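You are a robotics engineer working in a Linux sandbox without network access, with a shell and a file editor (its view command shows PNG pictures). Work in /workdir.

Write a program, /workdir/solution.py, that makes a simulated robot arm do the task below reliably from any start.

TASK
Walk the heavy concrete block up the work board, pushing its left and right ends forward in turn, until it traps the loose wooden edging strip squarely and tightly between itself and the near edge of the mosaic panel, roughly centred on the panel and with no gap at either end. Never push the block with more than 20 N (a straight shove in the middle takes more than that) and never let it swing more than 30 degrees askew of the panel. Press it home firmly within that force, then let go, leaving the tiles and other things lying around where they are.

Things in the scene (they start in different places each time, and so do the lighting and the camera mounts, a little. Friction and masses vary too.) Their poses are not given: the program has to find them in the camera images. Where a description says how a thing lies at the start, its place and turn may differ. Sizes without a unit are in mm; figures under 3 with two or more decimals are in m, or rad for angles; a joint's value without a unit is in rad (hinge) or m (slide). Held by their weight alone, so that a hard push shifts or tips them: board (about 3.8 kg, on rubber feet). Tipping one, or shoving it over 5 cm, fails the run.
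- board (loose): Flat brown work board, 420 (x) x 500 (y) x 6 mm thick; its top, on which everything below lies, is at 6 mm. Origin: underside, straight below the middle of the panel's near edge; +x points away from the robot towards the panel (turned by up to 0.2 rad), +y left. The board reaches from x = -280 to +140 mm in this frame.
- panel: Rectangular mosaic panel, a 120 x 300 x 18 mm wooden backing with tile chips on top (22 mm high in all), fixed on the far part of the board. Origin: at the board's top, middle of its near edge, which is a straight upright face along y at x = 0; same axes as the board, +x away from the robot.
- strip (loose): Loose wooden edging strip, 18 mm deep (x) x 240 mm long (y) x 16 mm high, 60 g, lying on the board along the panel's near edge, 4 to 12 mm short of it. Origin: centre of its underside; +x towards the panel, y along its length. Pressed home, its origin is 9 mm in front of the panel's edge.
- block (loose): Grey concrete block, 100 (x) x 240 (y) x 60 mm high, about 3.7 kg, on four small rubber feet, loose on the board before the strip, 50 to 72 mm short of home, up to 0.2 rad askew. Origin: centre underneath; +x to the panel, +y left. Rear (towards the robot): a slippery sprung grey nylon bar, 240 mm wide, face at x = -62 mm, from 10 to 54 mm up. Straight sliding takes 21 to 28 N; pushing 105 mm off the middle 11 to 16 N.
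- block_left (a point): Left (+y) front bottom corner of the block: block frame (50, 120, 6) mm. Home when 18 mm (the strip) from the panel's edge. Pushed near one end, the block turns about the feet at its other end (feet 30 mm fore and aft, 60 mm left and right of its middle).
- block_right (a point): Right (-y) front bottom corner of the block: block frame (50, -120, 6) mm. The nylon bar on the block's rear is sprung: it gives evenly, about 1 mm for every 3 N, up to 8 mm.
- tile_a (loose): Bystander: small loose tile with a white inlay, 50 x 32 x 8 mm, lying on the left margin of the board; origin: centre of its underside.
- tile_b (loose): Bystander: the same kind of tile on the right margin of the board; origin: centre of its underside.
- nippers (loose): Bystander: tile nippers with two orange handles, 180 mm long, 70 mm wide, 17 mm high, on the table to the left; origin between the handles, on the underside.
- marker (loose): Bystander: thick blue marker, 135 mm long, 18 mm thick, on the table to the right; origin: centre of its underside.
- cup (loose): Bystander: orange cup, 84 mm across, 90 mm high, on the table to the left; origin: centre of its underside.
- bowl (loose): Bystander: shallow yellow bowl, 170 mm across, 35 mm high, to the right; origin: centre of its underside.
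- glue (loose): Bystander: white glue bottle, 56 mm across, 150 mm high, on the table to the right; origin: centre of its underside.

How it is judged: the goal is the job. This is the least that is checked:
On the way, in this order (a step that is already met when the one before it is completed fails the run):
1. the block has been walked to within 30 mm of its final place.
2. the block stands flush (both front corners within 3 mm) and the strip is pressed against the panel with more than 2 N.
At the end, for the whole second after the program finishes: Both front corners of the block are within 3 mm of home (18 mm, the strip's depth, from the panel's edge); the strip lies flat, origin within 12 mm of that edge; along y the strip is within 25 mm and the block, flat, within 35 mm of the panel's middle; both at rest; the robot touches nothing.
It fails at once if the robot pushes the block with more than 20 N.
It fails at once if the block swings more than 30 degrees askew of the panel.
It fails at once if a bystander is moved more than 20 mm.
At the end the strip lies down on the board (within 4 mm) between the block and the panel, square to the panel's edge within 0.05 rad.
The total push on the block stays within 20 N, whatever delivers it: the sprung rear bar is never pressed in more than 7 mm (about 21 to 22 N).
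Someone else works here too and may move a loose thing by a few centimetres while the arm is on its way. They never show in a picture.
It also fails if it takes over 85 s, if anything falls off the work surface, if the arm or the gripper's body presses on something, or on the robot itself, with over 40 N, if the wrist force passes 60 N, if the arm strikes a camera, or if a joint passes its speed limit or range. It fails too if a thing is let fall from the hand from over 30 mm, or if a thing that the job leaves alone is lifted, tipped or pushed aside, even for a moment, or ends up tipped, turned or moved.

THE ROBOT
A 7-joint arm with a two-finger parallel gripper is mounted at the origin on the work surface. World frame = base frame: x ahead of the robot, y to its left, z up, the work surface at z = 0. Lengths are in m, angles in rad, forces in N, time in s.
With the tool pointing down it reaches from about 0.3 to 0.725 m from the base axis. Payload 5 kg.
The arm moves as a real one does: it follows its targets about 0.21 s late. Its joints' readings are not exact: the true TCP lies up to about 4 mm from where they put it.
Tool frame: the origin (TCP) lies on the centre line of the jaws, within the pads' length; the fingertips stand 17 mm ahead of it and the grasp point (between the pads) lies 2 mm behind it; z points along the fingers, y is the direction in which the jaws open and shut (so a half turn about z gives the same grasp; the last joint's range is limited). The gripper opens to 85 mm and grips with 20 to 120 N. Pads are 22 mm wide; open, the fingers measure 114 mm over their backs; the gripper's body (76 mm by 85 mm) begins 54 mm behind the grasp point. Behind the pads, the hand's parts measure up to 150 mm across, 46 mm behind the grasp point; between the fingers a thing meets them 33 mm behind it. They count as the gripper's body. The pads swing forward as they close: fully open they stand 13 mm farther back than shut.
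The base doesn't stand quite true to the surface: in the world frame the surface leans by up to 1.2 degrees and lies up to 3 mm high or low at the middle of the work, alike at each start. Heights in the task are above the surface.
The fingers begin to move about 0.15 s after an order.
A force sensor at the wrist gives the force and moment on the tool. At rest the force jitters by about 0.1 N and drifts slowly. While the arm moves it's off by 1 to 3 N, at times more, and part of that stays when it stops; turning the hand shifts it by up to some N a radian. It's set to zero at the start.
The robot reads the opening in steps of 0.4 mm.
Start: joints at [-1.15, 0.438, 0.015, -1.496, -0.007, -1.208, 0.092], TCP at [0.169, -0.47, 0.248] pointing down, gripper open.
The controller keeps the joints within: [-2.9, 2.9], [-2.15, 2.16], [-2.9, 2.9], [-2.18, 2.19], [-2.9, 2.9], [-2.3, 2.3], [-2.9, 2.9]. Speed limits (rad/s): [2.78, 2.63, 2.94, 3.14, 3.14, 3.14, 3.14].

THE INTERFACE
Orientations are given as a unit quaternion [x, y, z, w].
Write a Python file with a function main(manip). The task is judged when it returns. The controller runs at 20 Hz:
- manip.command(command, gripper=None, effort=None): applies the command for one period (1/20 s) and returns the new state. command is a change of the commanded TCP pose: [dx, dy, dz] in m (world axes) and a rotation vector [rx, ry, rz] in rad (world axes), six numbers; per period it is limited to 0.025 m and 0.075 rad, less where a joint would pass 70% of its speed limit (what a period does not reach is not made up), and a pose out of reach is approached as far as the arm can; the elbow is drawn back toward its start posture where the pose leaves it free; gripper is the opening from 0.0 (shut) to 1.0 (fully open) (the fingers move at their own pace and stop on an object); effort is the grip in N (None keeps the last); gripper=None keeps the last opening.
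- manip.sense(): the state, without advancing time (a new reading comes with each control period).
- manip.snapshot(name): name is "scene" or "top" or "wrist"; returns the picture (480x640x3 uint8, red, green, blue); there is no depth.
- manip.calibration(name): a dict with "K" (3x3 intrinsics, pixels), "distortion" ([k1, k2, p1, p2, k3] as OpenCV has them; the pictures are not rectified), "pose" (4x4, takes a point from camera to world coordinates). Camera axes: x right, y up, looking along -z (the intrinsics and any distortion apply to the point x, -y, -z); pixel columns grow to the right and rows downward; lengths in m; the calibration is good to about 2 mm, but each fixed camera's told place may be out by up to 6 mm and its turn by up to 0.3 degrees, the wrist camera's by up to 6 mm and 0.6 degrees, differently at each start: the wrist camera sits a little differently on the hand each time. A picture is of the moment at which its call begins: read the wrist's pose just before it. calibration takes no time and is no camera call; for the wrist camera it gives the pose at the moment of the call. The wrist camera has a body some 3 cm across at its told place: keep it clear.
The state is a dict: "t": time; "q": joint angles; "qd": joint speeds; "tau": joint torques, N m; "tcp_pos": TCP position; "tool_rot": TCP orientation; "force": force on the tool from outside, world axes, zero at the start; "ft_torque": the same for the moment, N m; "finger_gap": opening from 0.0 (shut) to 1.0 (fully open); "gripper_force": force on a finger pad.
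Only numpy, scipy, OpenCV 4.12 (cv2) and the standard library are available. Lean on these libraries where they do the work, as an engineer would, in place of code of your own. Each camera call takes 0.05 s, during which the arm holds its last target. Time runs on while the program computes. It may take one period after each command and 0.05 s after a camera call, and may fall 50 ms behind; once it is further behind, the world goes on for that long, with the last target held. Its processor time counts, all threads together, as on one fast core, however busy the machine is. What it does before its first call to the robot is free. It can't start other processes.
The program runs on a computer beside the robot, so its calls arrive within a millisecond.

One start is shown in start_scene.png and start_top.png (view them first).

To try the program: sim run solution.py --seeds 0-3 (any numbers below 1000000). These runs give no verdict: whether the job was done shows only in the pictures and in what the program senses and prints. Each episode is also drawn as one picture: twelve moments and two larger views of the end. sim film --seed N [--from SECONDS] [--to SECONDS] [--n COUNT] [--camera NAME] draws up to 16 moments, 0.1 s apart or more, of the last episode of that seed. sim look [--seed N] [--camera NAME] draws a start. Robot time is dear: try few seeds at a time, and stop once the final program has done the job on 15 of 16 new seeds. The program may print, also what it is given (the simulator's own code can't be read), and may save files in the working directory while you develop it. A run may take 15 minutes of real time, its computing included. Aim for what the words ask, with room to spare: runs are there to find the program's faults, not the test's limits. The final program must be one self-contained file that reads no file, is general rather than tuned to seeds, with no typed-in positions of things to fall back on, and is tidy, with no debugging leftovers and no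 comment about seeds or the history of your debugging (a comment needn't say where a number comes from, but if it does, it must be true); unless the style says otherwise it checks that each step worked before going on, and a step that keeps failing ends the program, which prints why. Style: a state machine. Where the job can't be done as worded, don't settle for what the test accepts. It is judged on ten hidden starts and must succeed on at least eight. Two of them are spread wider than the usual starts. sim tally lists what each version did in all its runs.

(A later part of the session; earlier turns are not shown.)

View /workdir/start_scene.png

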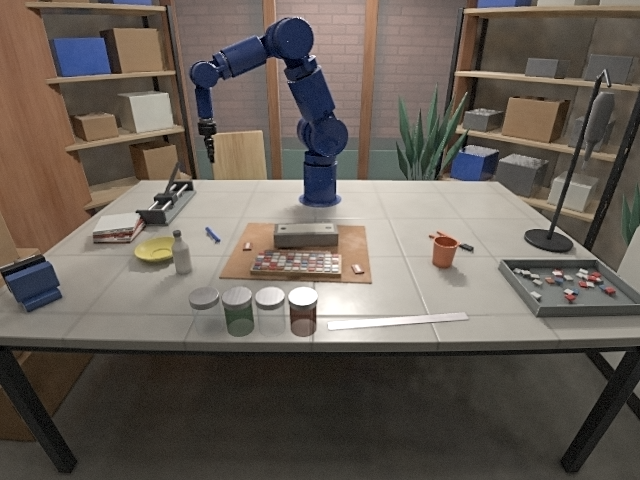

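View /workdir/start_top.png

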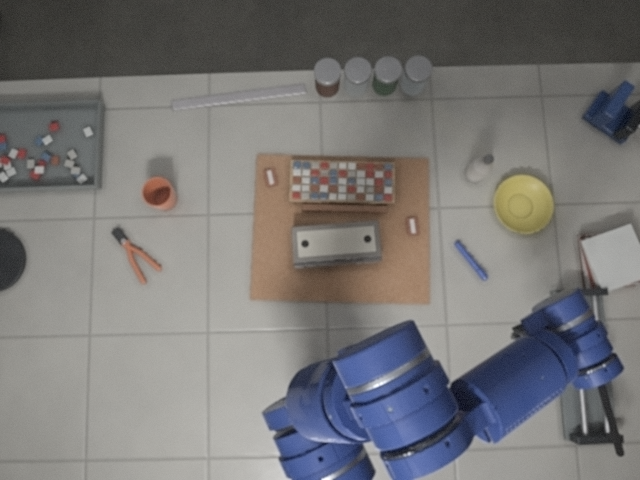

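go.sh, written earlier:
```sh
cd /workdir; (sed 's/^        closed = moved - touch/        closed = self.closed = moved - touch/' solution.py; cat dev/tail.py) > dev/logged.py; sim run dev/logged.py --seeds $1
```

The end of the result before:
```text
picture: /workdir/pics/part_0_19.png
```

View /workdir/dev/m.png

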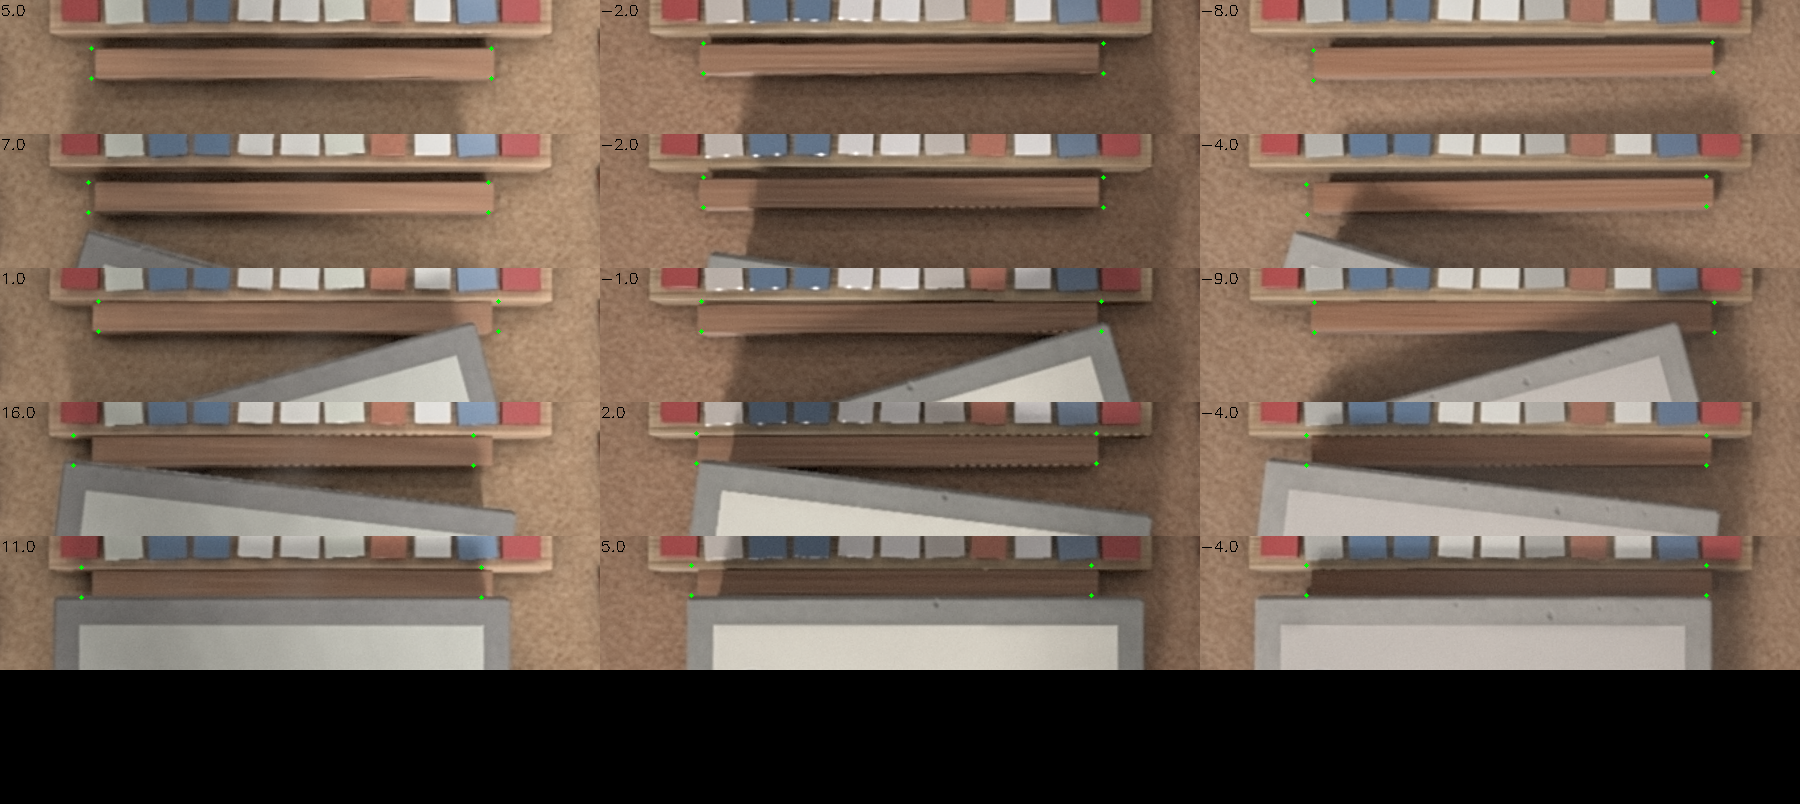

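```bash
cd /workdir; python3 - <<'E'
s=open('solution.py').read()
s=s.replace('''    pose, score = view.match([(smooth, strip_pattern)], (0.045, 0.14), np.arange(-0.2, 0.21, 0.02))''','''    hue = view.redness / np.maximum(view.warmth, 0.05)
    redder = np.where(brown, np.clip(50 * (hue - np.median(hue[brown])) - 1, -1, 1), -1)
    pose, score = view.match([((smooth + 2 * redder) / 3, strip_pattern)], (0.045, 0.14),
                             np.arange(-0.2, 0.21, 0.02))''').replace("its brown top is smooth along its length","it is smooth along its length, and redder")
s=s.replace("    if score < 0.3:\n","    if score < 0.2:\n")
open('solution.py','w').write(s)
E
cd dev; cat > allv.py <<'E'
import sys,pickle,glob;sys.path.insert(0,'..')
import solution
from solution import *
np.set_printoptions(precision=1,suppress=True,linewidth=200)
om=PlanView.match;sc=[]
def m(self,*a):
    r=om(self,*a);sc.append(r[1]);return r
PlanView.match=m
oc=EdgeFit.confirm;fr=[]
def c(self,place,name,least):
    fr.append((np.sum(np.abs(self.misses(place))<1.2),self.in_view));return oc(self,place,name,least)
EdgeFit.confirm=c
def mk(d):
    P=Picture.__new__(Picture);P.__dict__=dict(d);P.image=np.float32(d['image']);return P
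ims=[]
for f in sys.argv[1:]:
    log,pics=pickle.load(open(f,'rb'));ys=[];S=[];F=[];H=[];first=None
    T=mk(pics[0][2]);b0=find_board(T);s0=sc[-1]
    for tag,n,d,board,block,t in pics:
        try:
            if tag=='look' and n=='wrist':
                P=mk(d);B,p=find_panel_and_block(P,board);s=find_strip(P,B);ys.append(s[1]*1e3);S.append(sc[-3:]);F.append([(a,a/b*100) for a,b in fr[-3:]])
                first=first or (P,B,p)
            if tag=='descend':
                q=refit_block(mk(d),board,block);H.append([*fr[-1],*(1e3*(q-block))])
        except StepFailed as e: print('  ',t,e)
    H=np.array(H)
    print(f[-15:],'top %.2f'%s0,'strip y',np.array(ys),'min scores',100*np.min(S,0),'min hits',np.min(F,0).ravel(),'hover',H[:,0].min(),(100*H[:,0]/H[:,1]).min().round(),np.abs(H[:,2:]).max(0))
    X,Y=np.meshgrid(np.arange(.12,-.24,-.0016),np.arange(.25,-.25,-.0016),indexing='ij');G=np.stack([X,Y,0*X+.04],-1)
    ims.append(np.hstack([T.sample(b0,G)[0],first[0].sample(first[1],G)[0]]))
ims+=[ims[0]*0]*(-len(ims)%3)
cv2.imwrite('m.png',np.uint8(np.vstack([np.hstack(ims[k:k+3]) for k in range(0,len(ims),3)])[...,::-1]))
E
python3 allv.py $(ls -t logs/*|head -4)
```

View /workdir/dev/m.png

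View /workdir/pics/part_0_19.png

```text
14777_24939.pkl top 0.83 strip y [4. 4. 4. 4. 6.] min scores [34.1 73.3 53.8] min hits [114.   90.4  68.  100.   24.  100. ] hover 28.0 100.0 [1.8 4.9 2.7]
14910_24893.pkl top 0.84 strip y [1. 1. 1. 1. 1.] min scores [33.9 78.8 45.3] min hits [119.   93.4  68.  100.   24.  100. ] hover 31.0 100.0 [3.6 4.2 4.2]
14780_24846.pkl top 0.86 strip y [-8. -8. -7. -7. -6.] min scores [32.6 61.2 49.7] min hits [113.   88.1  68.   98.7  24.  100. ] hover 29.0 97.0 [3.4 4.4 7.4]
14776_24767.pkl top 0.86 strip y [-1. -1. -3. -1. -2. -2.] min scores [34.2 74.9 53.4] min hits [114.   86.1  68.  100.   24.  100. ] hover 30.0 100.0 [3.7 3.7 2.9]
```

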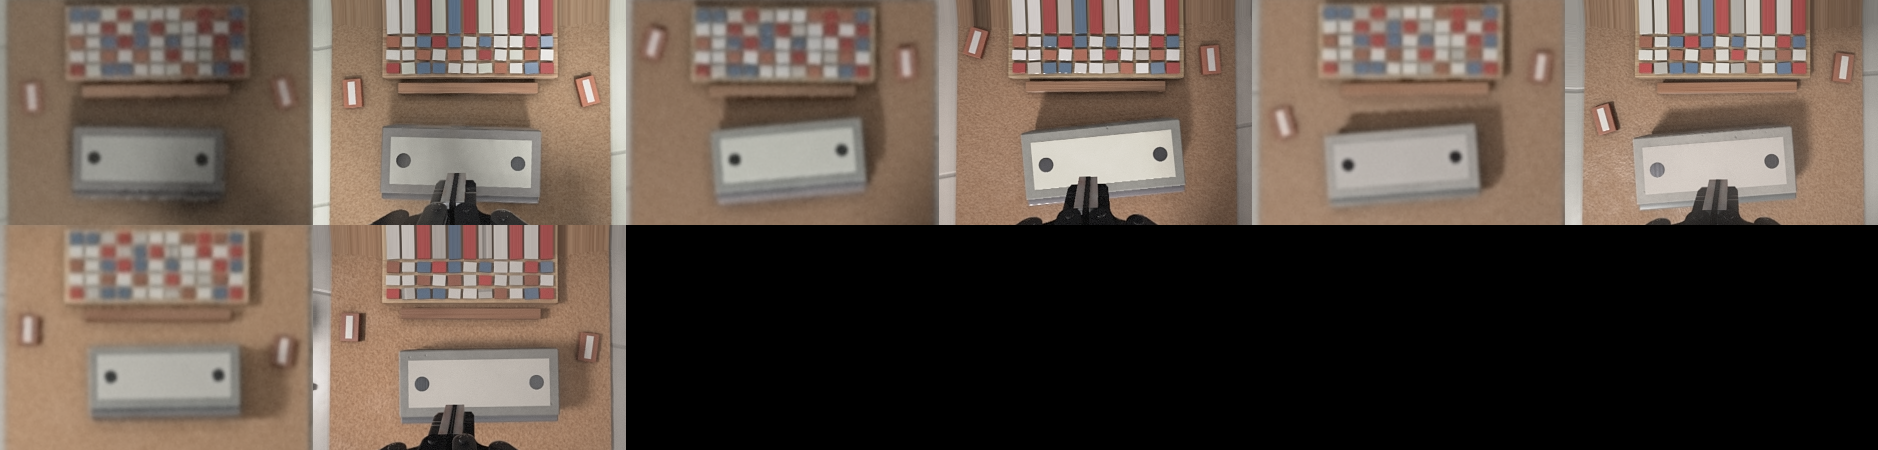

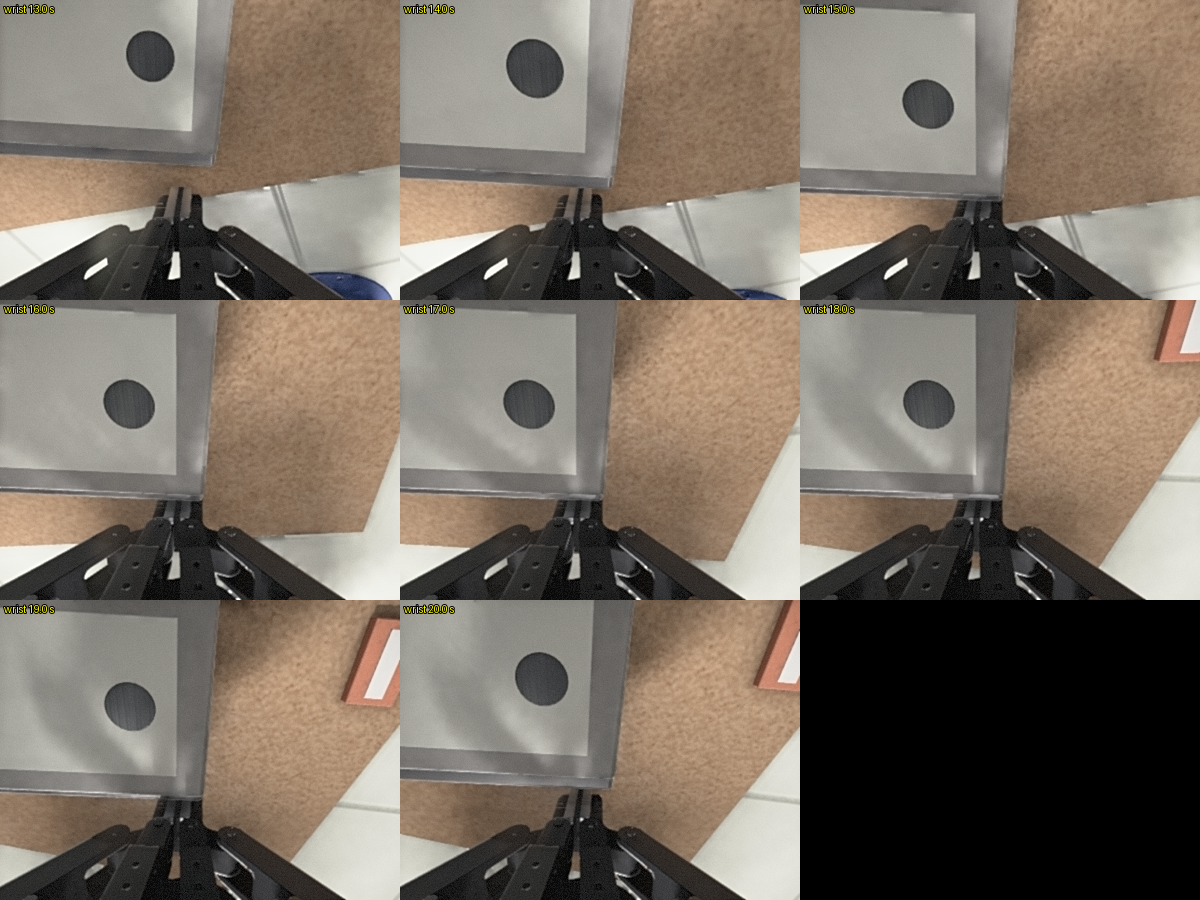

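```bash
cd /workdir; python3 - <<'E'
s=open('solution.py').read()
a=s.index("def refit_block");b=s.index("# ---------------------------------------------------------------- walking")
s=s[:a].rstrip()+"\n\n\n"+s[b:]
a=s.index("    view = PlanView(picture, board, BLOCK_TOP");b=s.index("    def places(p)")
s=s[:a].rstrip()+"\n    pose = spot_block(picture, board, np.arange(-0.52, 0.53, 0.04))\n\n"+s[b:]
s=s.replace('''def find_panel_and_block(''','''def spot_block(picture, board, yaws):
    """Rough block pose from a wrist picture that shows at least one of its ends."""
    view = PlanView(picture, board, BLOCK_TOP, (-0.27, -0.005), (-0.2, 0.2), 0.002)
    grey = view.greyness()
    return view.match([(grey, block_pattern), (view.contrast(grey > 0), plate_pattern)], (0.11, 0.145), yaws)[0]


def find_panel_and_block(''')
s=s.replace("self.valid.mean() < 0.2","self.valid.mean() < 0.02")
s=s.replace('''        seen = refit_block(self.arm.picture("wrist"), self.board, self.block)
        end = (BAR_X, self.stroke.side * PUSH_Y, 0)
''','''        seen = spot_block(self.arm.picture("wrist"), self.board, self.block[2] + np.array([-0.04, 0, 0.04]))
        end = (0, self.stroke.side * DOT_Y, 0)
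''').replace("end)) > 0.008:","end)) > 0.013:").replace("LOOK_HEIGHT + 0.02 * self.failures","LOOK_HEIGHT + 0.04 * self.failures")
s=s.replace("PIVOT_X, PIVOT_Y = 0.0, 0.044","PIVOT_X, PIVOT_Y = -0.003, 0.044")
open('solution.py','w').write(s)
t=open('dev/allv.py').read()
t=t.replace("q=refit_block(mk(d),board,block);H.append([*fr[-1],*(1e3*(q-block))])","q=spot_block(mk(d),board,block[2]+np.array([-.04,0,.04]));H.append([sc[-1]*100,1,*(1e3*(q-block))])").replace("(100*H[:,0]/H[:,1]).min().round(),","")
open('dev/allv.py','w').write(t)
E
cd dev; python3 allv.py $(ls -t logs/*|head -4)
```

```text
14777_24939.pkl top 0.83 strip y [4. 4. 4. 4. 6.] min scores [34.1 73.3 53.8] min hits [114.   90.4  68.  100.   24.  100. ] hover 33.14327001571655 [2.8 5.1 0. ]
14910_24893.pkl top 0.84 strip y [1. 1. 1. 1. 1.] min scores [33.9 78.8 45.3] min hits [119.   93.4  68.  100.   24.  100. ] hover 35.850051045417786 [3.6 4.6 0. ]
14780_24846.pkl top 0.86 strip y [-8. -8. -7. -7. -6.] min scores [32.6 61.2 49.7] min hits [113.   88.1  68.   98.7  24.  100. ] hover 29.01967167854309 [4.  3.9 0. ]
14776_24767.pkl top 0.86 strip y [-1. -1. -3. -1. -2. -2.] min scores [34.2 74.9 53.4] min hits [114.   86.1  68.  100.   24.  100. ] hover 31.77213966846466 [4.1 4.3 0. ]
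```

```bash
cd /workdir; bash dev/go.sh 2-5 | grep -v pivot | cut -c1-170; cd dev;  python3 allv.py $(ls -t logs/*|head -4)
```

View /workdir/dev/m.png

```text
seed 2: ran (67.45 s, 1.45 s of it while the program computed)
  peaks (forces smoothed over 0.04 s; joint_speed as a share of its limit): {'wrist_N': 18.04, 'joint_speed': 0.31}
  printed:
    look: the strip is not recognised
      3.6 look [ 0.6091 -0.0288  0.0014] blk [-0.1335  0.0045 -0.1392] pred [-0.1124  0.0043 -0.1385] gaps 49.3 82.6 strip [-0.018  0.003 -0.   ]
     11.8   push -1 y 0.107 ang 0.439 seat False tilt -0.02 off 7.5 Fmax 11.3 Fmed 10.3 q4 -2.12 closed 62.52 rise -1.4
     13.4 look [ 0.6096 -0.0291  0.0015] blk [-0.1157  0.0086  0.2888] pred [-0.1145  0.0073  0.3   ] gaps 83.9 15.6 strip [-0.018  0.004 -0.   ]
     21.9   push +1 y 0.107 ang 0.512 seat True tilt 0.10 off 4.0 Fmax 17.3 Fmed 10.8 q4 -2.06 closed 77.53 rise -0.4
     23.5 look [ 0.6098 -0.0287  0.0016] blk [-0.0927  0.0072 -0.2161] pred [-0.0933  0.0078 -0.2234] gaps 0.1 51.6 strip [-0.016  0.004 -0.04 ]
     31.2   push -1 y 0.107 ang 0.310 seat True tilt 0.10 off 7.2 Fmax 17.1 Fmed 10.8 q4 -2.07 closed 47.67 rise -0.5
     32.8 look [ 0.6099 -0.0287  0.0014] blk [-0.0787  0.0081  0.0935] pred [-0.079   0.0073  0.094 ] gaps 22.1 -0.3 strip [-0.011  0.004  0.02 ]
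    push: the block jammed short of home
     39.1 look [ 0.6098 -0.0284  0.0012] blk [-0.0757  0.0073  0.0339] pred [-0.0728  0.0079 -0.0405] gaps 11.8 3.6 strip [-0.014  0.005  0.02 ]
     45.3   push +1 y 0.107 ang 0.072 seat True tilt 0.10 off 4.2 Fmax 16.3 Fmed 12.9 q4 -1.85 closed 11.70 rise 0.0
     49.8   push -1 y 0.107 ang 0.055 seat True tilt 0.10 off 7.4 Fmax 17.9 Fmed 10.7 q4 -2.00 closed 8.70 rise 0.0
     53.5   push +1 y 0.107 ang 0.025 seat True tilt 0.10 off 4.6 Fmax 17.5 Fmed 13.6 q4 -1.81 closed 4.08 rise 0.2
     57.4   push -1 y 0.107 ang 0.012 seat True tilt 0.10 off 7.2 Fmax 16.5 Fmed 14.1 q4 -1.97 closed 2.27 rise 0.1
     60.8   push +1 y 0.107 ang 0.005 seat True tilt 0.10 off 4.6 Fmax 17.1 Fmed 14.4 q4 -1.79 closed 0.99 rise -0.0
     64.3   push -1 y 0.107 ang 0.003 seat True tilt 0.10 off 7.3 Fmax 16.3 Fmed 14.5 q4 -1.97 closed 0.64 rise 0.1
     65.9 look [ 0.6101 -0.0284  0.0013] blk [-0.0678  0.0063  0.001 ] pred [-0.0681  0.0072  0.0008] gaps -0.1 -0.3 strip [-0.007  0.004 -0.   ]
    Done: gaps -0.1 mm left, -0.3 mm right; off centre: block 6 mm, strip 4 mm.
    dev/logs/14821_25220.pkl
seed 3: ran (60.86 s, 1.26 s of it while the program computed)
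  peaks (forces smoothed over 0.04 s; joint_speed as a share of its limit): {'wrist_N': 17.85, 'joint_speed': 0.33}
  printed:
      2.5 look [ 0.6188 -0.0458  0.0054] blk [-0.1239 -0.0116  0.0074] pred None gaps 56.8 55.0 strip [-0.018 -0.002 -0.   ]
      9.4   push -1 y 0.107 ang 0.293 seat False tilt 0.10 off 3.8 Fmax 11.4 Fmed 10.7 q4 -2.03 closed 40.26 rise -0.8
     11.0 look [ 0.6187 -0.0462  0.0054] blk [-0.1108 -0.0088  0.2939] pred [-0.1113 -0.0087  0.3   ] gaps 79.7 10.2 strip [-0.018  0.    -0.   ]
     19.8   push +1 y 0.107 ang 0.483 seat True tilt 0.09 off 0.8 Fmax 18.2 Fmed 10.5 q4 -2.10 closed 74.69 rise -0.9
     21.3 look [ 0.6191 -0.0461  0.0052] blk [-0.0895 -0.009  -0.1945] pred [-0.0897 -0.0091 -0.1893] gaps -0.8 45.6 strip [-0.011 -0.001 -0.   ]
     27.0   push -1 y 0.107 ang 0.194 seat False tilt 0.10 off 3.4 Fmax 11.1 Fmed 10.3 q4 -1.94 closed 25.38 rise -0.5
     28.7 look [ 0.6191 -0.046   0.0052] blk [-0.0811 -0.0096 -0.0042] pred [-0.0809 -0.0093  0.    ] gaps 12.6 13.6 strip [-0.01  -0.003 -0.   ]
     34.5   push -1 y 0.107 ang 0.084 seat True tilt 0.10 off 3.0 Fmax 16.6 Fmed 10.9 q4 -1.84 closed 13.62 rise -0.2
     36.1 look [ 0.6191 -0.046   0.0052] blk [-0.0773 -0.0097  0.0865] pred [-0.0774 -0.0092  0.0798] gaps 19.9 -0.9 strip [-0.009 -0.003  0.02 ]
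     42.2   push +1 y 0.107 ang 0.120 seat True tilt 0.10 off 0.6 Fmax 16.5 Fmed 11.6 q4 -1.96 closed 19.14 rise -0.5
     46.7   push -1 y 0.107 ang 0.049 seat True tilt 0.10 off 2.6 Fmax 17.0 Fmed 10.2 q4 -1.87 closed 8.66 rise -0.3
     50.6   push +1 y 0.107 ang 0.023 seat True tilt 0.10 off 0.9 Fmax 16.6 Fmed 14.4 q4 -1.89 closed 4.07 rise 0.1
     54.3   push -1 y 0.107 ang 0.010 seat True tilt 0.10 off 3.4 Fmax 16.8 Fmed 13.8 q4 -1.85 closed 1.80 rise -0.2
     57.7   push +1 y 0.107 ang 0.005 seat True tilt 0.10 off 1.3 Fmax 16.7 Fmed 14.8 q4 -1.88 closed 0.85 rise -0.2
     59.3 look [ 0.6191 -0.046   0.0051] blk [-0.0678 -0.0097 -0.0026] pred [-0.0682 -0.0098 -0.0015] gaps -0.6 0.1 strip [-0.007 -0.002 -0.   ]
    Done: gaps -0.6 mm left, 0.1 mm right; off centre: block -10 mm, strip -2 mm.
    dev/logs/14936_25212.pkl
seed 4: ran (60.71 s, 1.26 s of it while the program computed)
  peaks (forces smoothed over 0.04 s; joint_speed as a share of its limit): {'wrist_N': 17.87, 'joint_speed': 0.28}
  printed:
      3.0 look [ 0.6933  0.0788 -0.0038] blk [-0.1206  0.0015 -0.0091] pred None gaps 51.5 53.7 strip [-0.018 -0.003 -0.   ]
      9.9   push +1 y 0.107 ang 0.291 seat False tilt 0.10 off 0.7 Fmax 14.6 Fmed 11.0 q4 -1.70 closed 40.59 rise 0.2
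     11.4 look [ 0.6937  0.0787 -0.0039] blk [-0.1077 -0.0019 -0.2913] pred [-0.1082 -0.0013 -0.3   ] gaps 7.4 76.3 strip [-0.017 -0.002 -0.02 ]
     19.9   push -1 y 0.107 ang 0.461 seat True tilt 0.10 off 1.3 Fmax 18.2 Fmed 10.2 q4 -1.91 closed 69.56 rise -0.1
     21.7 look [ 0.6937  0.0785 -0.0037] blk [-0.0877 -0.0025  0.1757] pred [-0.0876 -0.0018  0.1698] gaps 41.4 -0.5 strip [-0.013  0.     0.04 ]
     27.2   push +1 y 0.107 ang 0.176 seat False tilt 0.10 off -0.1 Fmax 13.5 Fmed 10.8 q4 -1.63 closed 22.86 rise 0.8
     28.7 look [ 0.6938  0.0786 -0.0038] blk [-0.0805 -0.0015  0.0066] pred [-0.0799 -0.0024  0.    ] gaps 13.3 11.7 strip [-0.014 -0.001  0.02 ]
     34.6   push +1 y 0.107 ang 0.082 seat True tilt 0.10 off -0.1 Fmax 16.8 Fmed 11.0 q4 -1.52 closed 13.14 rise 0.1
     36.1 look [ 0.694   0.0786 -0.004 ] blk [-0.0772 -0.0009 -0.0833] pred [-0.0769 -0.0019 -0.0756] gaps -0.6 19.4 strip [-0.011 -0.001 -0.02 ]
     42.2   push -1 y 0.107 ang 0.117 seat True tilt 0.10 off 0.9 Fmax 16.3 Fmed 10.4 q4 -1.80 closed 17.95 rise -0.0
     46.5   push +1 y 0.107 ang 0.050 seat True tilt 0.10 off -0.4 Fmax 17.2 Fmed 12.1 q4 -1.50 closed 8.32 rise 0.1
     50.4   push -1 y 0.107 ang 0.023 seat True tilt 0.10 off 0.4 Fmax 17.0 Fmed 14.2 q4 -1.77 closed 4.06 rise 0.1
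     53.9   push +1 y 0.107 ang 0.011 seat True tilt 0.10 off 0.2 Fmax 16.9 Fmed 13.5 q4 -1.48 closed 1.92 rise 0.1
     57.5   push -1 y 0.107 ang 0.005 seat True tilt 0.10 off 0.8 Fmax 17.1 Fmed 14.5 q4 -1.76 closed 0.91 rise 0.1
     59.1 look [ 0.694   0.0787 -0.0042] blk [-0.0679 -0.0008  0.001 ] pred [-0.0682 -0.0007  0.0015] gaps -0.0 -0.3 strip [-0.008  0.001 -0.   ]
    Done: gaps -0.0 mm left, -0.3 mm right; off centre: block -1 mm, strip 1 mm.
    dev/logs/14803_25211.pkl
seed 5: ran (73.36 s, 1.51 s of it while the program computed)
  peaks (forces smoothed over 0.04 s; joint_speed as a share of its limit): {'wrist_N': 17.28, 'joint_speed': 0.3}
  printed:
      2.9 look [ 0.683   0.0482 -0.0008] blk [-0.1392  0.0149 -0.1063] pred None gaps 58.7 84.2 strip [-0.019 -0.002 -0.   ]
      8.9   push +1 y 0.107 ang 0.194 seat False tilt 0.10 off -3.7 Fmax 15.3 Fmed 11.1 q4 -1.80 closed 25.67 rise 0.8
     10.5 look [ 0.6832  0.0477 -0.0003] blk [-0.1307  0.0115 -0.2866] pred [-0.131   0.0126 -0.3   ] gaps 30.8 98.6 strip [-0.019 -0.002 -0.   ]
     18.0   push -1 y 0.107 ang 0.437 seat False tilt 0.10 off -0.6 Fmax 13.0 Fmed 9.5 q4 -2.01 closed 62.48 rise -0.5
     19.6 look [ 0.6833  0.0476 -0.0008] blk [-0.112   0.0103  0.153 ] pred [-0.1116  0.0115  0.15  ] gaps 62.9 26.3 strip [-0.019 -0.002 -0.   ]
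    push: the block jammed short of home
     25.8 look [ 0.6832  0.0481 -0.0009] blk [-0.1096  0.0101  0.105 ] pred [-0.095   0.0084 -0.2389] gaps 54.5 29.3 strip [-0.019 -0.002 -0.02 ]
     33.6   push +1 y 0.107 ang 0.342 seat True tilt 0.10 off -4.1 Fmax 17.2 Fmed 10.4 q4 -1.76 closed 51.93 rise 0.5
     35.2 look [ 0.6834  0.048  -0.0006] blk [-0.0947  0.0089 -0.2399] pred [-0.0948  0.0081 -0.2369] gaps -0.4 56.7 strip [-0.016 -0.003 -0.06 ]
     43.0   push -1 y 0.107 ang 0.340 seat True tilt 0.10 off -1.4 Fmax 17.5 Fmed 10.0 q4 -1.90 closed 52.19 rise -0.5
     44.6 look [ 0.6836  0.0482 -0.0009] blk [-0.08    0.0076  0.1093] pred [-0.0798  0.0089  0.1005] gaps 25.3 -0.8 strip [-0.009 -0.002  0.02 ]
     51.0   push +1 y 0.107 ang 0.153 seat True tilt 0.10 off -4.6 Fmax 16.4 Fmed 11.6 q4 -1.67 closed 23.83 rise 0.7
     55.6   push -1 y 0.107 ang 0.064 seat True tilt 0.10 off -2.4 Fmax 16.7 Fmed 10.7 q4 -1.81 closed 11.24 rise 0.1
     59.3   push +1 y 0.107 ang 0.029 seat True tilt 0.10 off -4.8 Fmax 16.9 Fmed 12.0 q4 -1.60 closed 4.92 rise 0.2
     63.0   push -1 y 0.107 ang 0.014 seat True tilt 0.10 off -1.7 Fmax 16.5 Fmed 13.5 q4 -1.79 closed 2.64 rise 0.1
     66.5   push +1 y 0.107 ang 0.006 seat True tilt 0.10 off -4.4 Fmax 16.9 Fmed 13.9 q4 -1.58 closed 1.04 rise 0.0
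     70.2   push -1 y 0.107 ang 0.003 seat True tilt 0.10 off -1.3 Fmax 16.8 Fmed 14.9 q4 -1.78 closed 0.57 rise 0.1
     71.8 look [ 0.6838  0.0482 -0.0013] blk [-0.068   0.0082 -0.0004] pred [-0.0681  0.0075  0.0009] gaps -0.1 0.0 strip [-0.008 -0.003 -0.   ]
    Done: gaps -0.1 mm left, 0.0 mm right; off centre: block 8 mm, strip -3 mm.
    dev/logs/14720_25221.pkl
seed 2 drawn, picture: /workdir/pics/film_13_2.png
seed 3 drawn, picture: /workdir/pics/film_13_3.png
seed 4 drawn, picture: /workdir/pics/film_13_4.png
seed 5 drawn, picture: /workdir/pics/film_13_5.png
4 run
14720_25221.pkl top 0.84 strip y [-2. -2. -2. -2. -3. -2. -3.] min scores [33.3 66.8 57.6] min hits [114.   91.2  66.  100.   23.   95.8] hover 34.79492366313934 [2.7 4.9 0. ]
   2.6 the strip is not recognised
14821_25220.pkl top 0.86 strip y [3. 4. 4. 4. 5. 4.] min scores [31.2 77.1 38.2] min hits [108.   84.6  69.  100.   24.  100. ] hover 32.746145129203796 [3.5 4.6 0. ]
14936_25212.pkl top 0.87 strip y [-2.  0. -1. -3. -3. -2.] min scores [36.1 75.2 33.5] min hits [116.   86.9  69.   97.4  24.  100. ] hover 34.49181616306305 [3.9 4.3 0. ]
14803_25211.pkl top 0.84 strip y [-3. -2.  0. -1. -1.  1.] min scores [32.3 60.7 52. ] min hits [130.   90.9  69.  100.   24.  100. ] hover 33.901575207710266 [3.2 3.5 0. ]
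```

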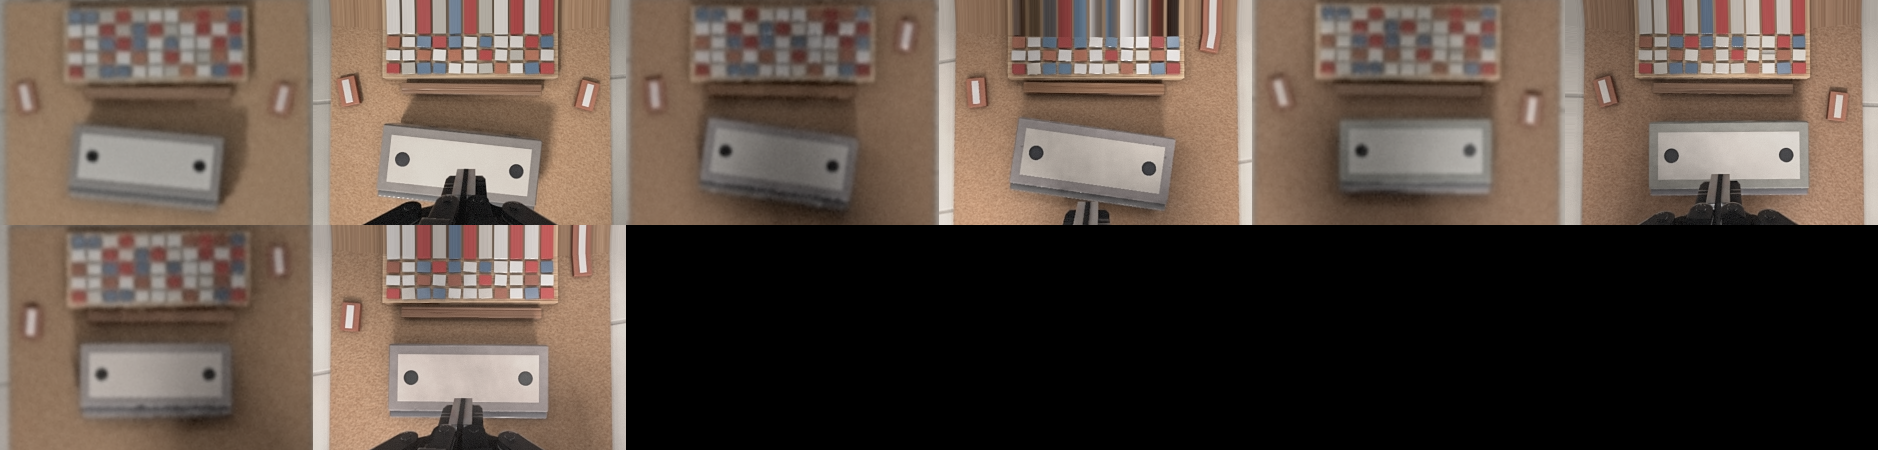

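```bash
cd /workdir/dev; python3 - <<'E'
import pickle,sys,numpy as np,cv2
sys.path.insert(0,'..')
from plot import plot
from solution import *
o=[]
for f,a,b in(('14821_25220',35,38),('14720_25221',21.8,24.8),('14936_25212',14,20.2)):
    log,pics=pickle.load(open(f'logs/{f}.pkl','rb'))
    log=[l for l in log if a<l[2]['t']<b];t=np.array([l[2]['t'] for l in log])
    Q=np.array([l[2]['qd'] for l in log]);C=np.array([l[1] for l in log])
    plot(t,[('F',[list(-l[3])+[np.linalg.norm(l[3])] for l in log]),('vcmd',np.clip(np.gradient(C,axis=0)*2e4,-30,30)),('v',np.clip(np.gradient([l[2]['tcp_pos'] for l in log],axis=0)*2e4,-30,30)),('qd 1 2 4 6 3',np.clip(Q[:,[0,1,3,5,2]],-.1,.1))],'p.png',W=640);o.append(cv2.imread('p.png'))
cv2.imwrite('p.png',np.hstack(o))
log,pics=pickle.load(open('logs/14821_25220.pkl','rb'))
tag,n,d,board,block,t=pics[1]
P=Picture.__new__(Picture);P.__dict__=dict(d);P.image=np.float32(d['image'])
v=PlanView(P,board,CHIP_TOP,(-0.05, 0.17), (-0.21, 0.21), 0.0015)
hue=v.redness/np.maximum(v.warmth,.05)
a=np.hstack([v.greyness(),np.clip((v.redness-.18)*30,-1,1),np.clip((hue-.82)*10,-1,1)])*np.tile(v.valid,3)
cv2.imwrite('m.png',np.hstack([d['image'][...,::-1],cv2.cvtColor(cv2.resize(np.uint8(a*127+128),(1260,480)),8)]))
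E
```

View /workdir/dev/p.png

View /workdir/dev/m.png

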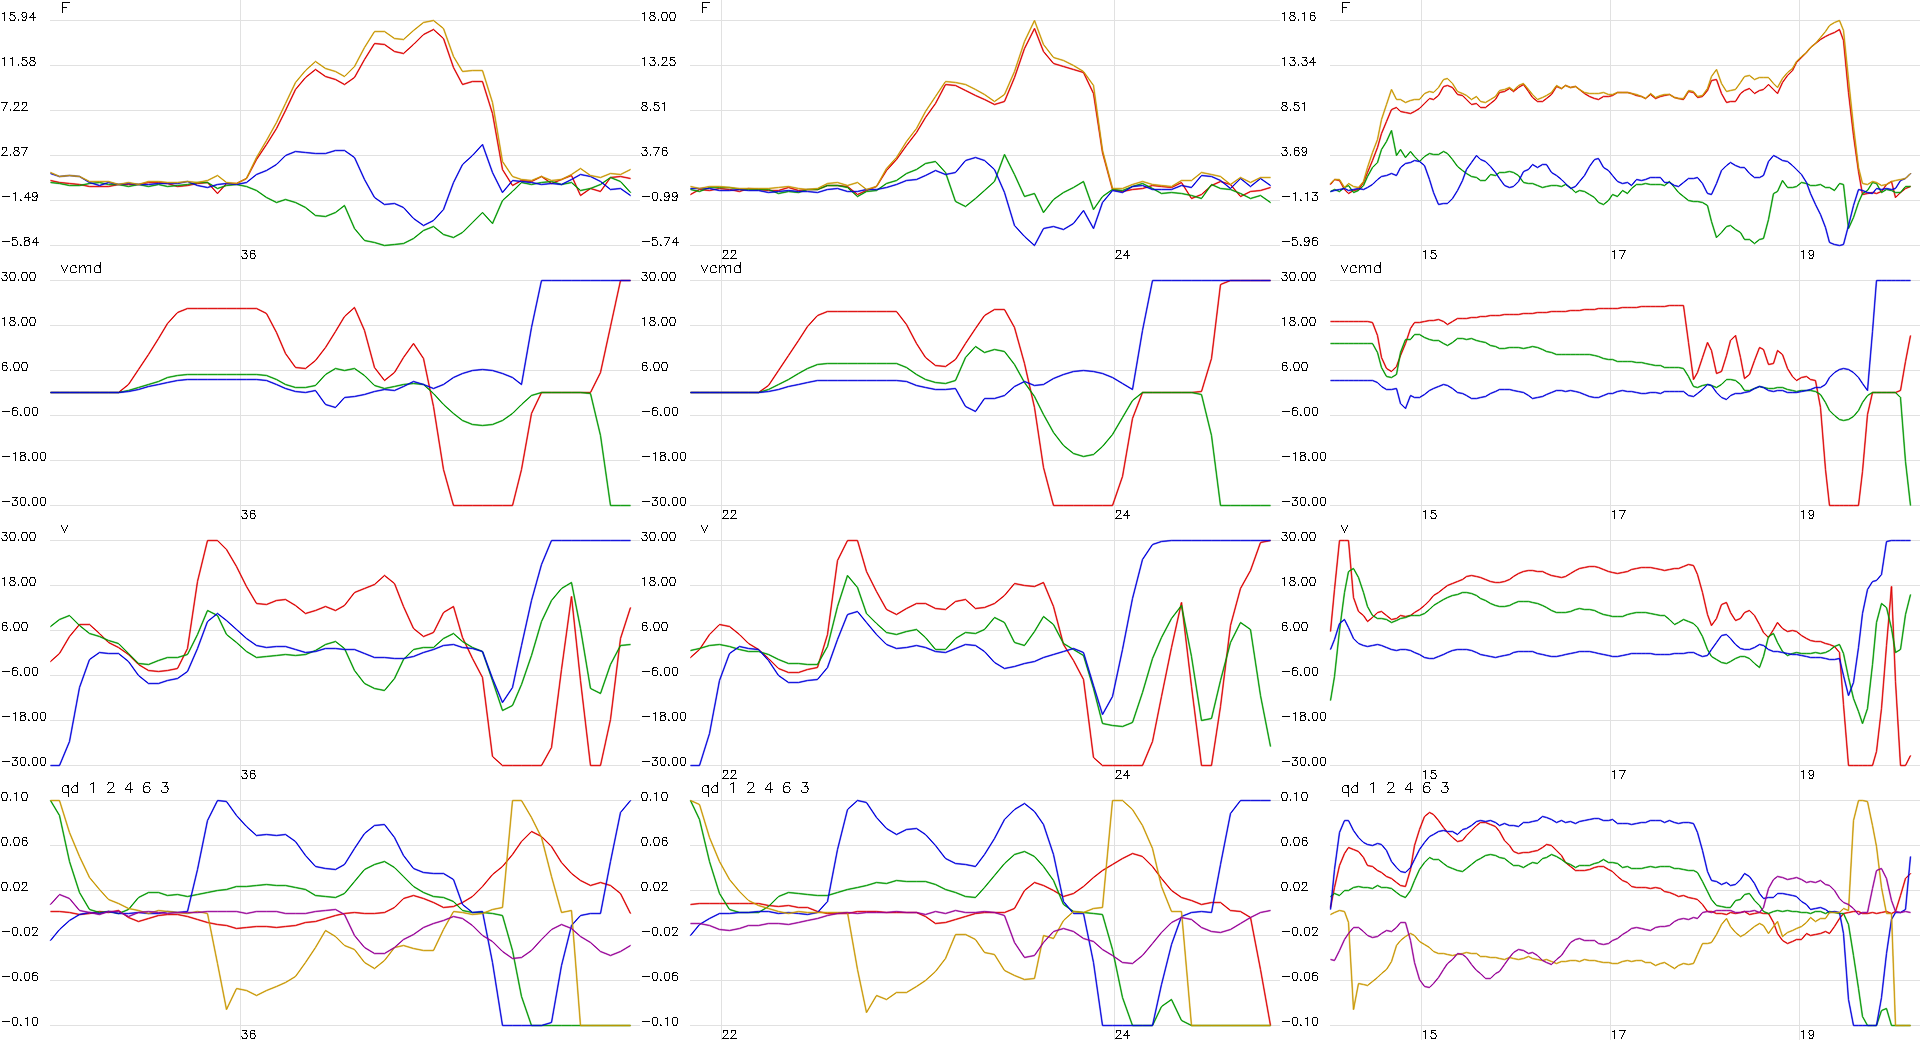

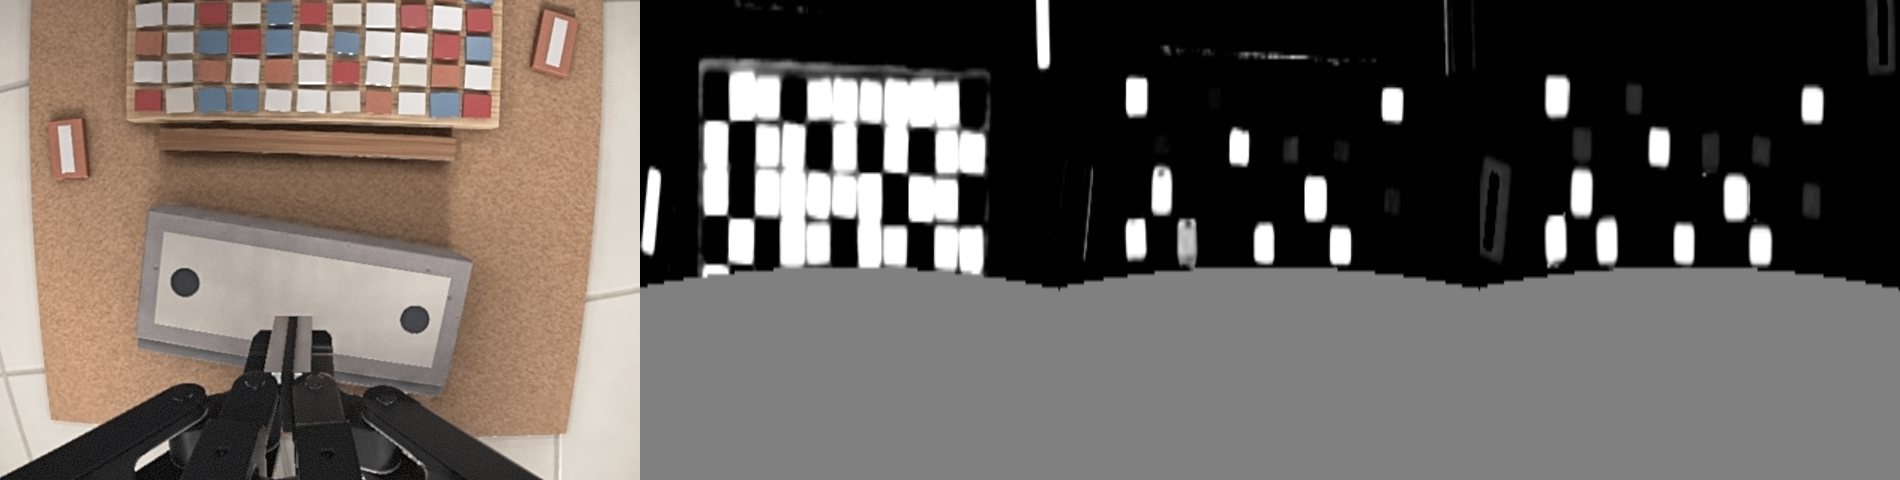

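```bash
cd /workdir; python3 - <<'E'
s=open('solution.py').read()
def rep(a,b):
    global s
    assert s.count(a)==1,(a,s.count(a)); s=s.replace(a,b)
def between(a,b,new):
    global s
    i=s.index(a);j=s.index(b,i);s=s[:i]+new+s[j:]

between("CHIP_TOP = 0.022","STRIP_DEPTH,",'''PANEL_HALF = (0.060, 0.150)
CHIP_TOP = 0.022
CHIP_HALF, CHIP_PITCH = (0.0092, 0.011), (0.0224, 0.026)    # 5 rows of 11, centred on the panel
''')
between("def panel_pattern","def block_pattern",'''def panel_pattern(x, y):
    field = inside(x, y, (2.5 * CHIP_PITCH[0], 5.5 * CHIP_PITCH[1]))
    chips = inside(x - CHIP_PITCH[0] * np.round(x / CHIP_PITCH[0]),
                   y - CHIP_PITCH[1] * np.round(y / CHIP_PITCH[1]), CHIP_HALF)
    return field * (1.5 * chips - 0.5) + inside(x, y, PANEL_HALF) - inside(x, y, PANEL_HALF, 0.012)


''')
between("PANEL_EDGES =","DOT_EDGES =",'''def chip_edges(rows):
    """Edges of the chips in the given rows; row 0 is the nearest."""
    centres = [(PANEL_HALF[0] + (row - 2) * CHIP_PITCH[0], col * CHIP_PITCH[1])
               for row in rows for col in range(-5, 6)]
    return np.array([edge for c in centres for edge in rectangle_edges(c, CHIP_HALF, CHIP_TOP, (1, 1))])


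PANEL_EDGES, NEAR_ROW_EDGES, ABSENT_ROW_EDGES = chip_edges(range(5)), chip_edges([0]), chip_edges([-1])
''')
between("    def confirm(","def find_board",'''    def hits(self, place):
        return np.sum(np.abs(self.misses(place)) < 1.2)

    def confirm(self, place, name, least):
        if self.hits(place) < max(least, 0.6 * self.in_view):
            raise StepFailed(f"the {name} is not recognised ({self.hits(place)} of {self.in_view} edges fit)")


''')
rep('''    chips = np.maximum(view.greyness(), np.clip((view.redness - 0.18) * 30, -1, 1))''','''    chips = np.maximum(view.greyness(), np.clip((view.hue - 0.82) * 10, -1, 1))''')
rep("(-0.05, 0.17), (-0.21, 0.21)","(-0.07, 0.15), (-0.21, 0.21)")
rep("flat_frame((-np.mean(CHIP_CENTRES, 0)[0], 0, 0))","flat_frame((-PANEL_HALF[0], 0, 0))")
rep("        self.warmth, self.redness = (red - blue) / self.light, (red - green) / self.light\n","        self.warmth = (red - blue) / self.light\n        self.hue = (red - green) / self.light / np.maximum(self.warmth, 0.05)   # 0 yellow, 1 red\n")
rep("    hue = view.redness / np.maximum(view.warmth, 0.05)\n","")
rep("(hue - np.median(hue[brown]))","(view.hue - np.median(view.hue[brown]))")
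rep('''    block.confirm(block_place, "block", 30)
''','''    near_row, absent_row = (EdgeFit(picture, panel_place, edges, 0.002).hits(panel_place)
                            for edges in (NEAR_ROW_EDGES, ABSENT_ROW_EDGES))
    if not absent_row < 0.65 * len(NEAR_ROW_EDGES) < near_row:
        raise StepFailed("the panel's nearest row of chips is not recognised")
    block.confirm(block_place, "block", 30)
''')

between("def plan_stroke","# ---------------------------------------------------------------- arm",'''def plan_stroke(pose, time_left):
    """(side, angle) of the first stroke of the walk that best trades time against centring.

    The block travels along its own heading, so swinging it further one way than the other steers it.
    """
    if widest_gap(pose) < 2 * BLIND_GAP:
        side = 1 if gap(pose, 1) > gap(pose, -1) else -1
        return side, angle_to_home(pose, side)
    plans = []
    for side, left, right in itertools.product((1, -1), *[(0.0, MAX_SKEW / 2, MAX_SKEW)] * 2):
        now, strokes = pose, []
        for _ in range(12):
            angle = min((left if side > 0 else right) + side * now[2], angle_to_home(now, side))
            if angle > 0.02:
                strokes.append((side, angle))
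                now = swing(now, side, angle)
            side = -side
            if widest_gap(now) < BLIND_GAP:
                blind_strokes = np.log(TIGHT_GAP / max(widest_gap(now), TIGHT_GAP)) / np.log(GAP_RATIO)
                time = STROKE_TIME * (len(strokes) + blind_strokes) + sum(a for _, a in strokes) * LEVER / FAST_PUSH
                plans.append((time + 10 * max(0.0, time - time_left) + (now[1] / 0.004) ** 2, strokes[0]))
                break
    if not plans:
        raise StepFailed("the block is too far from the panel to walk it there")
    return min(plans)[1]


''')
rep("plan_stroke(self.block)","plan_stroke(self.block, LAST_STROKE_TIME - self.arm.state[\"t\"])")
rep("MAX_SKEW = 0.30\n","GAP_RATIO = (BLOCK_HALF[1] - PIVOT_Y) / (BLOCK_HALF[1] + PIVOT_Y)   # gap opened per gap closed\nMAX_SKEW = 0.30\n")
rep("LAST_STROKE_TIME, STOP_TIME = 75.0, 81.0","STROKE_TIME, LAST_STROKE_TIME, STOP_TIME = 4.5, 75.0, 80.5")
rep("(17.0, 18.2)  ","(17.0, 17.8)  ")
rep("TIGHT_GAP, FLUSH_GAP = 0.0004","TIGHT_GAP, FLUSH_GAP = 0.0005")
rep("speed=0.3, guarded","speed=0.35, guarded")

between("class Stroke:","# ---------------------------------------------------------------- state machine",'''class Stroke:
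    """One push on one end of the bar. `travel` is 0 where the nose is expected to meet the bar."""

    def __init__(self, board, pose, side, angle, offset, standoff):
        self.board, self.pose, self.side = board, pose, side
        self.offset, self.standoff = offset, standoff
        self.to_home = LEVER * angle_to_home(pose, side)
        self.seats = LEVER * angle > self.to_home - SLOW_ZONE
        self.length = self.to_home if self.seats else LEVER * angle
        self.touch, self.closed, self.drag = None, 0.0, []
        # Fingertips first where the reach allows; near the base the hand must lean over the block.
        for self.tilt in np.arange(0.10, -0.36, -0.01):
            self.height = np.interp(self.tilt, (-0.1, 0.1), (0.034, 0.026))
            position, rotation = self.start()
            if np.hypot(*(position + rotation.apply(WRIST))[:2]) > WRIST_MIN_RADIUS:
                break

    def place(self, swung):
        return self.board @ flat_frame(swing(self.pose, self.side, swung / LEVER))

    def hand(self, travel, swung, outward, height):
        """TCP pose after `travel`, of which `swung` has gone into turning the block."""
        overhang = max(0.0, -self.tilt) * (BAR_TOP - self.height)
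        nose = (BAR_X - overhang + self.offset + travel - swung, self.side * (PUSH_Y + outward), height)
        # Turned a little more than the block, the outer pad touches: the longest lever.
        return hand_pose(self.place(swung), nose, self.tilt, -0.06 * self.side)

    def start(self, height=None):
        return self.hand(-self.standoff, 0.0, -OUTWARD_SLOPE * self.standoff, height or self.height)

    def drive(self, arm, limit):
        """Push without passing the force `limit`, then let go. Returns why the push ended."""
        travel, swung, outward, height = -self.standoff, 0.0, -OUTWARD_SLOPE * self.standoff, self.height
        on_its_way = deque([0.0], maxlen=4)     # commanded, but not yet carried out by the arm
        while True:
            axis, force = self.place(swung)[:3, 0], np.linalg.norm(arm.force)
            squeeze = -(arm.force @ axis) / BAR_STIFFNESS
            bar = travel - arm.lag @ axis - squeeze
            if self.touch is None and force > TOUCH_FORCE:
                self.touch = bar
            if self.touch is not None:
                self.closed = bar - self.touch
            ahead = self.closed + sum(on_its_way)
            outcome = self.outcome(bar, ahead, force, limit, arm.state["t"])
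            if outcome:
                break

            # Keep the motion under way so small that a dead stop would not take the force past the limit.
            moving = self.closed > 0.001
            clear = moving and ahead < self.to_home - SLOW_ZONE
            room = (limit - force) / (CLEAR_STIFFNESS if clear else STOP_STIFFNESS) - sum(on_its_way)
            fastest = min(FAST_PUSH * PERIOD, on_its_way[-1] + (0.0002 if self.touch is None else 0.0001))
            advance = max(SLOW_PUSH * PERIOD, min(0.5 * room, fastest))
            on_its_way.append(advance)
            travel += advance
            if moving:
                swung = min(swung + advance, max(swung, ahead), self.to_home)
            if clear:
                self.drag.append(force)
            else:
                outward = min(outward + OUTWARD_SLOPE * advance, 0.005)
            # Slipping outwards and upwards, the nose's friction helps the turn and unloads the near feet.
            if self.touch is None:
                height += 0.15 * advance * (travel > -STANDOFF)
            else:
                height += 0.0004 * PERIOD * max(0.0, arm.force[2] + 3.0)
            height = min(height, BAR_TOP - 0.012)
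            arm.step(*self.hand(travel, swung, outward, height))

        arm.step(*self.hand(travel - 0.005, swung, outward, height + 0.002))
        arm.move(self.hand(travel - squeeze - STANDOFF - 0.003, swung, outward, height + 0.003),
                 speed=0.15, guarded=False)
        return outcome

    def outcome(self, bar, ahead, force, limit, time):
        if force > limit - OVERSHOOT:
            return "pressed" if self.closed > self.to_home - 0.006 else "the block jammed short of home"
        if self.touch is None and bar > 0.016:
            return "the bar was not where it was seen"
        if self.touch is not None and not self.seats and ahead > self.length:
            return "swung"
        if len(self.drag) > 10 and self.closed > self.to_home - 0.003 and force > np.median(self.drag) + 3.5:
            return "arrived"
        if self.closed > self.to_home + 0.012:
            return "the block met no resistance at home"
        return "time has run out" if time > STOP_TIME else None


''')
rep("TOUCH_FORCE, BUMP_FORCE = 4.0, 10.0\n","OUTWARD_SLOPE = 0.3\nTOUCH_FORCE, BUMP_FORCE = 4.0, 10.0\nSTOP_STIFFNESS, CLEAR_STIFFNESS = 2000.0, 1000.0    # N/m of command allowed for: near home; in the clear\nOVERSHOOT = 1.2                         # the force still rises this much once the arm is told to stop\n")
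between("        arm, stroke = self.arm, self.stroke\n","    def report(",'''        stroke = self.stroke
        self.arm.settle(9)
        self.arm.tare()
        outcome = stroke.drive(self.arm, self.press_force)
        if outcome not in ("swung", "arrived", "pressed"):
            self.press_force = PRESS_FORCE[1]
            raise StepFailed(outcome)
        self.failures = 0
        self.offset = stroke.offset + stroke.touch
        self.block = swing(stroke.pose, stroke.side, stroke.length / LEVER)
        if len(stroke.drag) > 10:
            self.press_force = np.clip(np.median(stroke.drag) + 5.5, *PRESS_FORCE)
        if outcome == "swung" or widest_gap(self.block) > BLIND_GAP:
            return self.look
        if outcome == "pressed":
            self.pressed.add(stroke.side)
        tight = len(self.pressed) == 2 and widest_gap(self.block) < TIGHT_GAP
        return self.look if tight or self.arm.state["t"] > LAST_STROKE_TIME else self.cross

''')
open('solution.py','w').write(s)

t=open('dev/tail.py').read()
i=t.index("                print(f'{t:5.1f}   push");j=t.index("            return r")
t=t[:i]+'''                print(f'{t:5.1f}   push {s.side:+d} len {1e3*s.length:.1f} closed {1e3*s.closed:.1f} {s.res} tilt {s.tilt:.2f} off {1e3*job.offset:.1f} Fmax {F.max():.1f} drag {np.median(s.drag or [0]):.1f}/{max(s.drag or [0]):.1f} Fz {min(l[3][2] for l in log[k+9:]):.1f} {max(l[3][2] for l in log[k+9:]):.1f} q4 {min(l[2]["q"][3] for l in log[k:]):.2f} z {1e3*(log[-1][1][2]-log[k][1][2]):.1f}')
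'''+t[j:]
t=t.replace("def main(manip):","""_d=Stroke.drive
def _dd(self,*a):
    self.res=_d(self,*a);return self.res
Stroke.drive=_dd
def main(manip):""").replace("    try: job.run()\n","    try: job.run();cur[0]='end';arm.picture('top')\n")
open('dev/tail.py','w').write(t)
open('dev/go.sh','w').write("cd /workdir; cat solution.py dev/tail.py > dev/logged.py; sim run dev/logged.py --seeds $1 | grep -v 'pivot\\|drawn'\n")
t=open('dev/allv.py').read()
t=t.replace("def mk(d)","oh=EdgeFit.hits;hh=[]\ndef h(self,p):\n    hh.append(oh(self,p));return hh[-1]\nEdgeFit.hits=h\ndef mk(d)").replace("first=None","first=None;RW=[]").replace("                first=first or","                RW.append(hh[-4:-2]);first=first or").replace("'hover',","'rows',np.min(RW,0)[0],np.max(RW,0)[1],'hover',").replace("H[:,0].min(),","H[:,0].min().round(),")
open('dev/allv.py','w').write(t)
E
cd dev; python3 allv.py $(ls -t logs/*|head -8)
```

```text
14720_25221.pkl top 0.84 strip y [-2. -2. -2. -2. -3. -2. -3.] min scores [38.4 66.5 57.5] min hits [116.   91.6  65.   98.5  23.   95.8] rows 36 6 hover 35.0 [2.7 4.9 0. ]
14821_25220.pkl top 0.86 strip y [4. 3. 4. 4. 4. 5. 4.] min scores [39.2 63.6 38.2] min hits [109.   83.9  61.  100.   24.  100. ] rows 36 13 hover 33.0 [3.5 4.6 0. ]
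14936_25212.pkl top 0.87 strip y [-2.  0. -1. -3. -3. -2.] min scores [39.7 76.8 33.5] min hits [116.   90.6  69.   97.4  24.  100. ] rows 37 6 hover 34.0 [3.9 4.3 0. ]
14803_25211.pkl top 0.84 strip y [-3. -2.  0. -1. -1.  1.] min scores [40.6 63.3 52. ] min hits [129.   90.2  69.  100.   24.  100. ] rows 39 6 hover 34.0 [3.2 3.5 0. ]
14777_24939.pkl top 0.83 strip y [4. 4. 4. 4. 6.] min scores [39.3 74.2 54. ] min hits [113.   88.1  68.  100.   24.  100. ] rows 37 6 hover 33.0 [2.8 5.1 0. ]
14910_24893.pkl top 0.84 strip y [1. 1. 1. 1. 1.] min scores [40.9 77.5 45.3] min hits [117.   93.4  68.  100.   24.  100. ] rows 39 6 hover 36.0 [3.6 4.6 0. ]
14780_24846.pkl top 0.86 strip y [-8. -8. -7. -7. -7.] min scores [38.5 65.2 49.7] min hits [110.   88.1  68.   98.7  24.  100. ] rows 40 3 hover 29.0 [4.  3.9 0. ]
14776_24767.pkl top 0.86 strip y [-1. -1. -3. -1. -2. -2.] min scores [39.6 72.2 53.5] min hits [112.   88.7  68.  100.   24.  100. ] rows 37 11 hover 32.0 [4.1 4.3 0. ]
```

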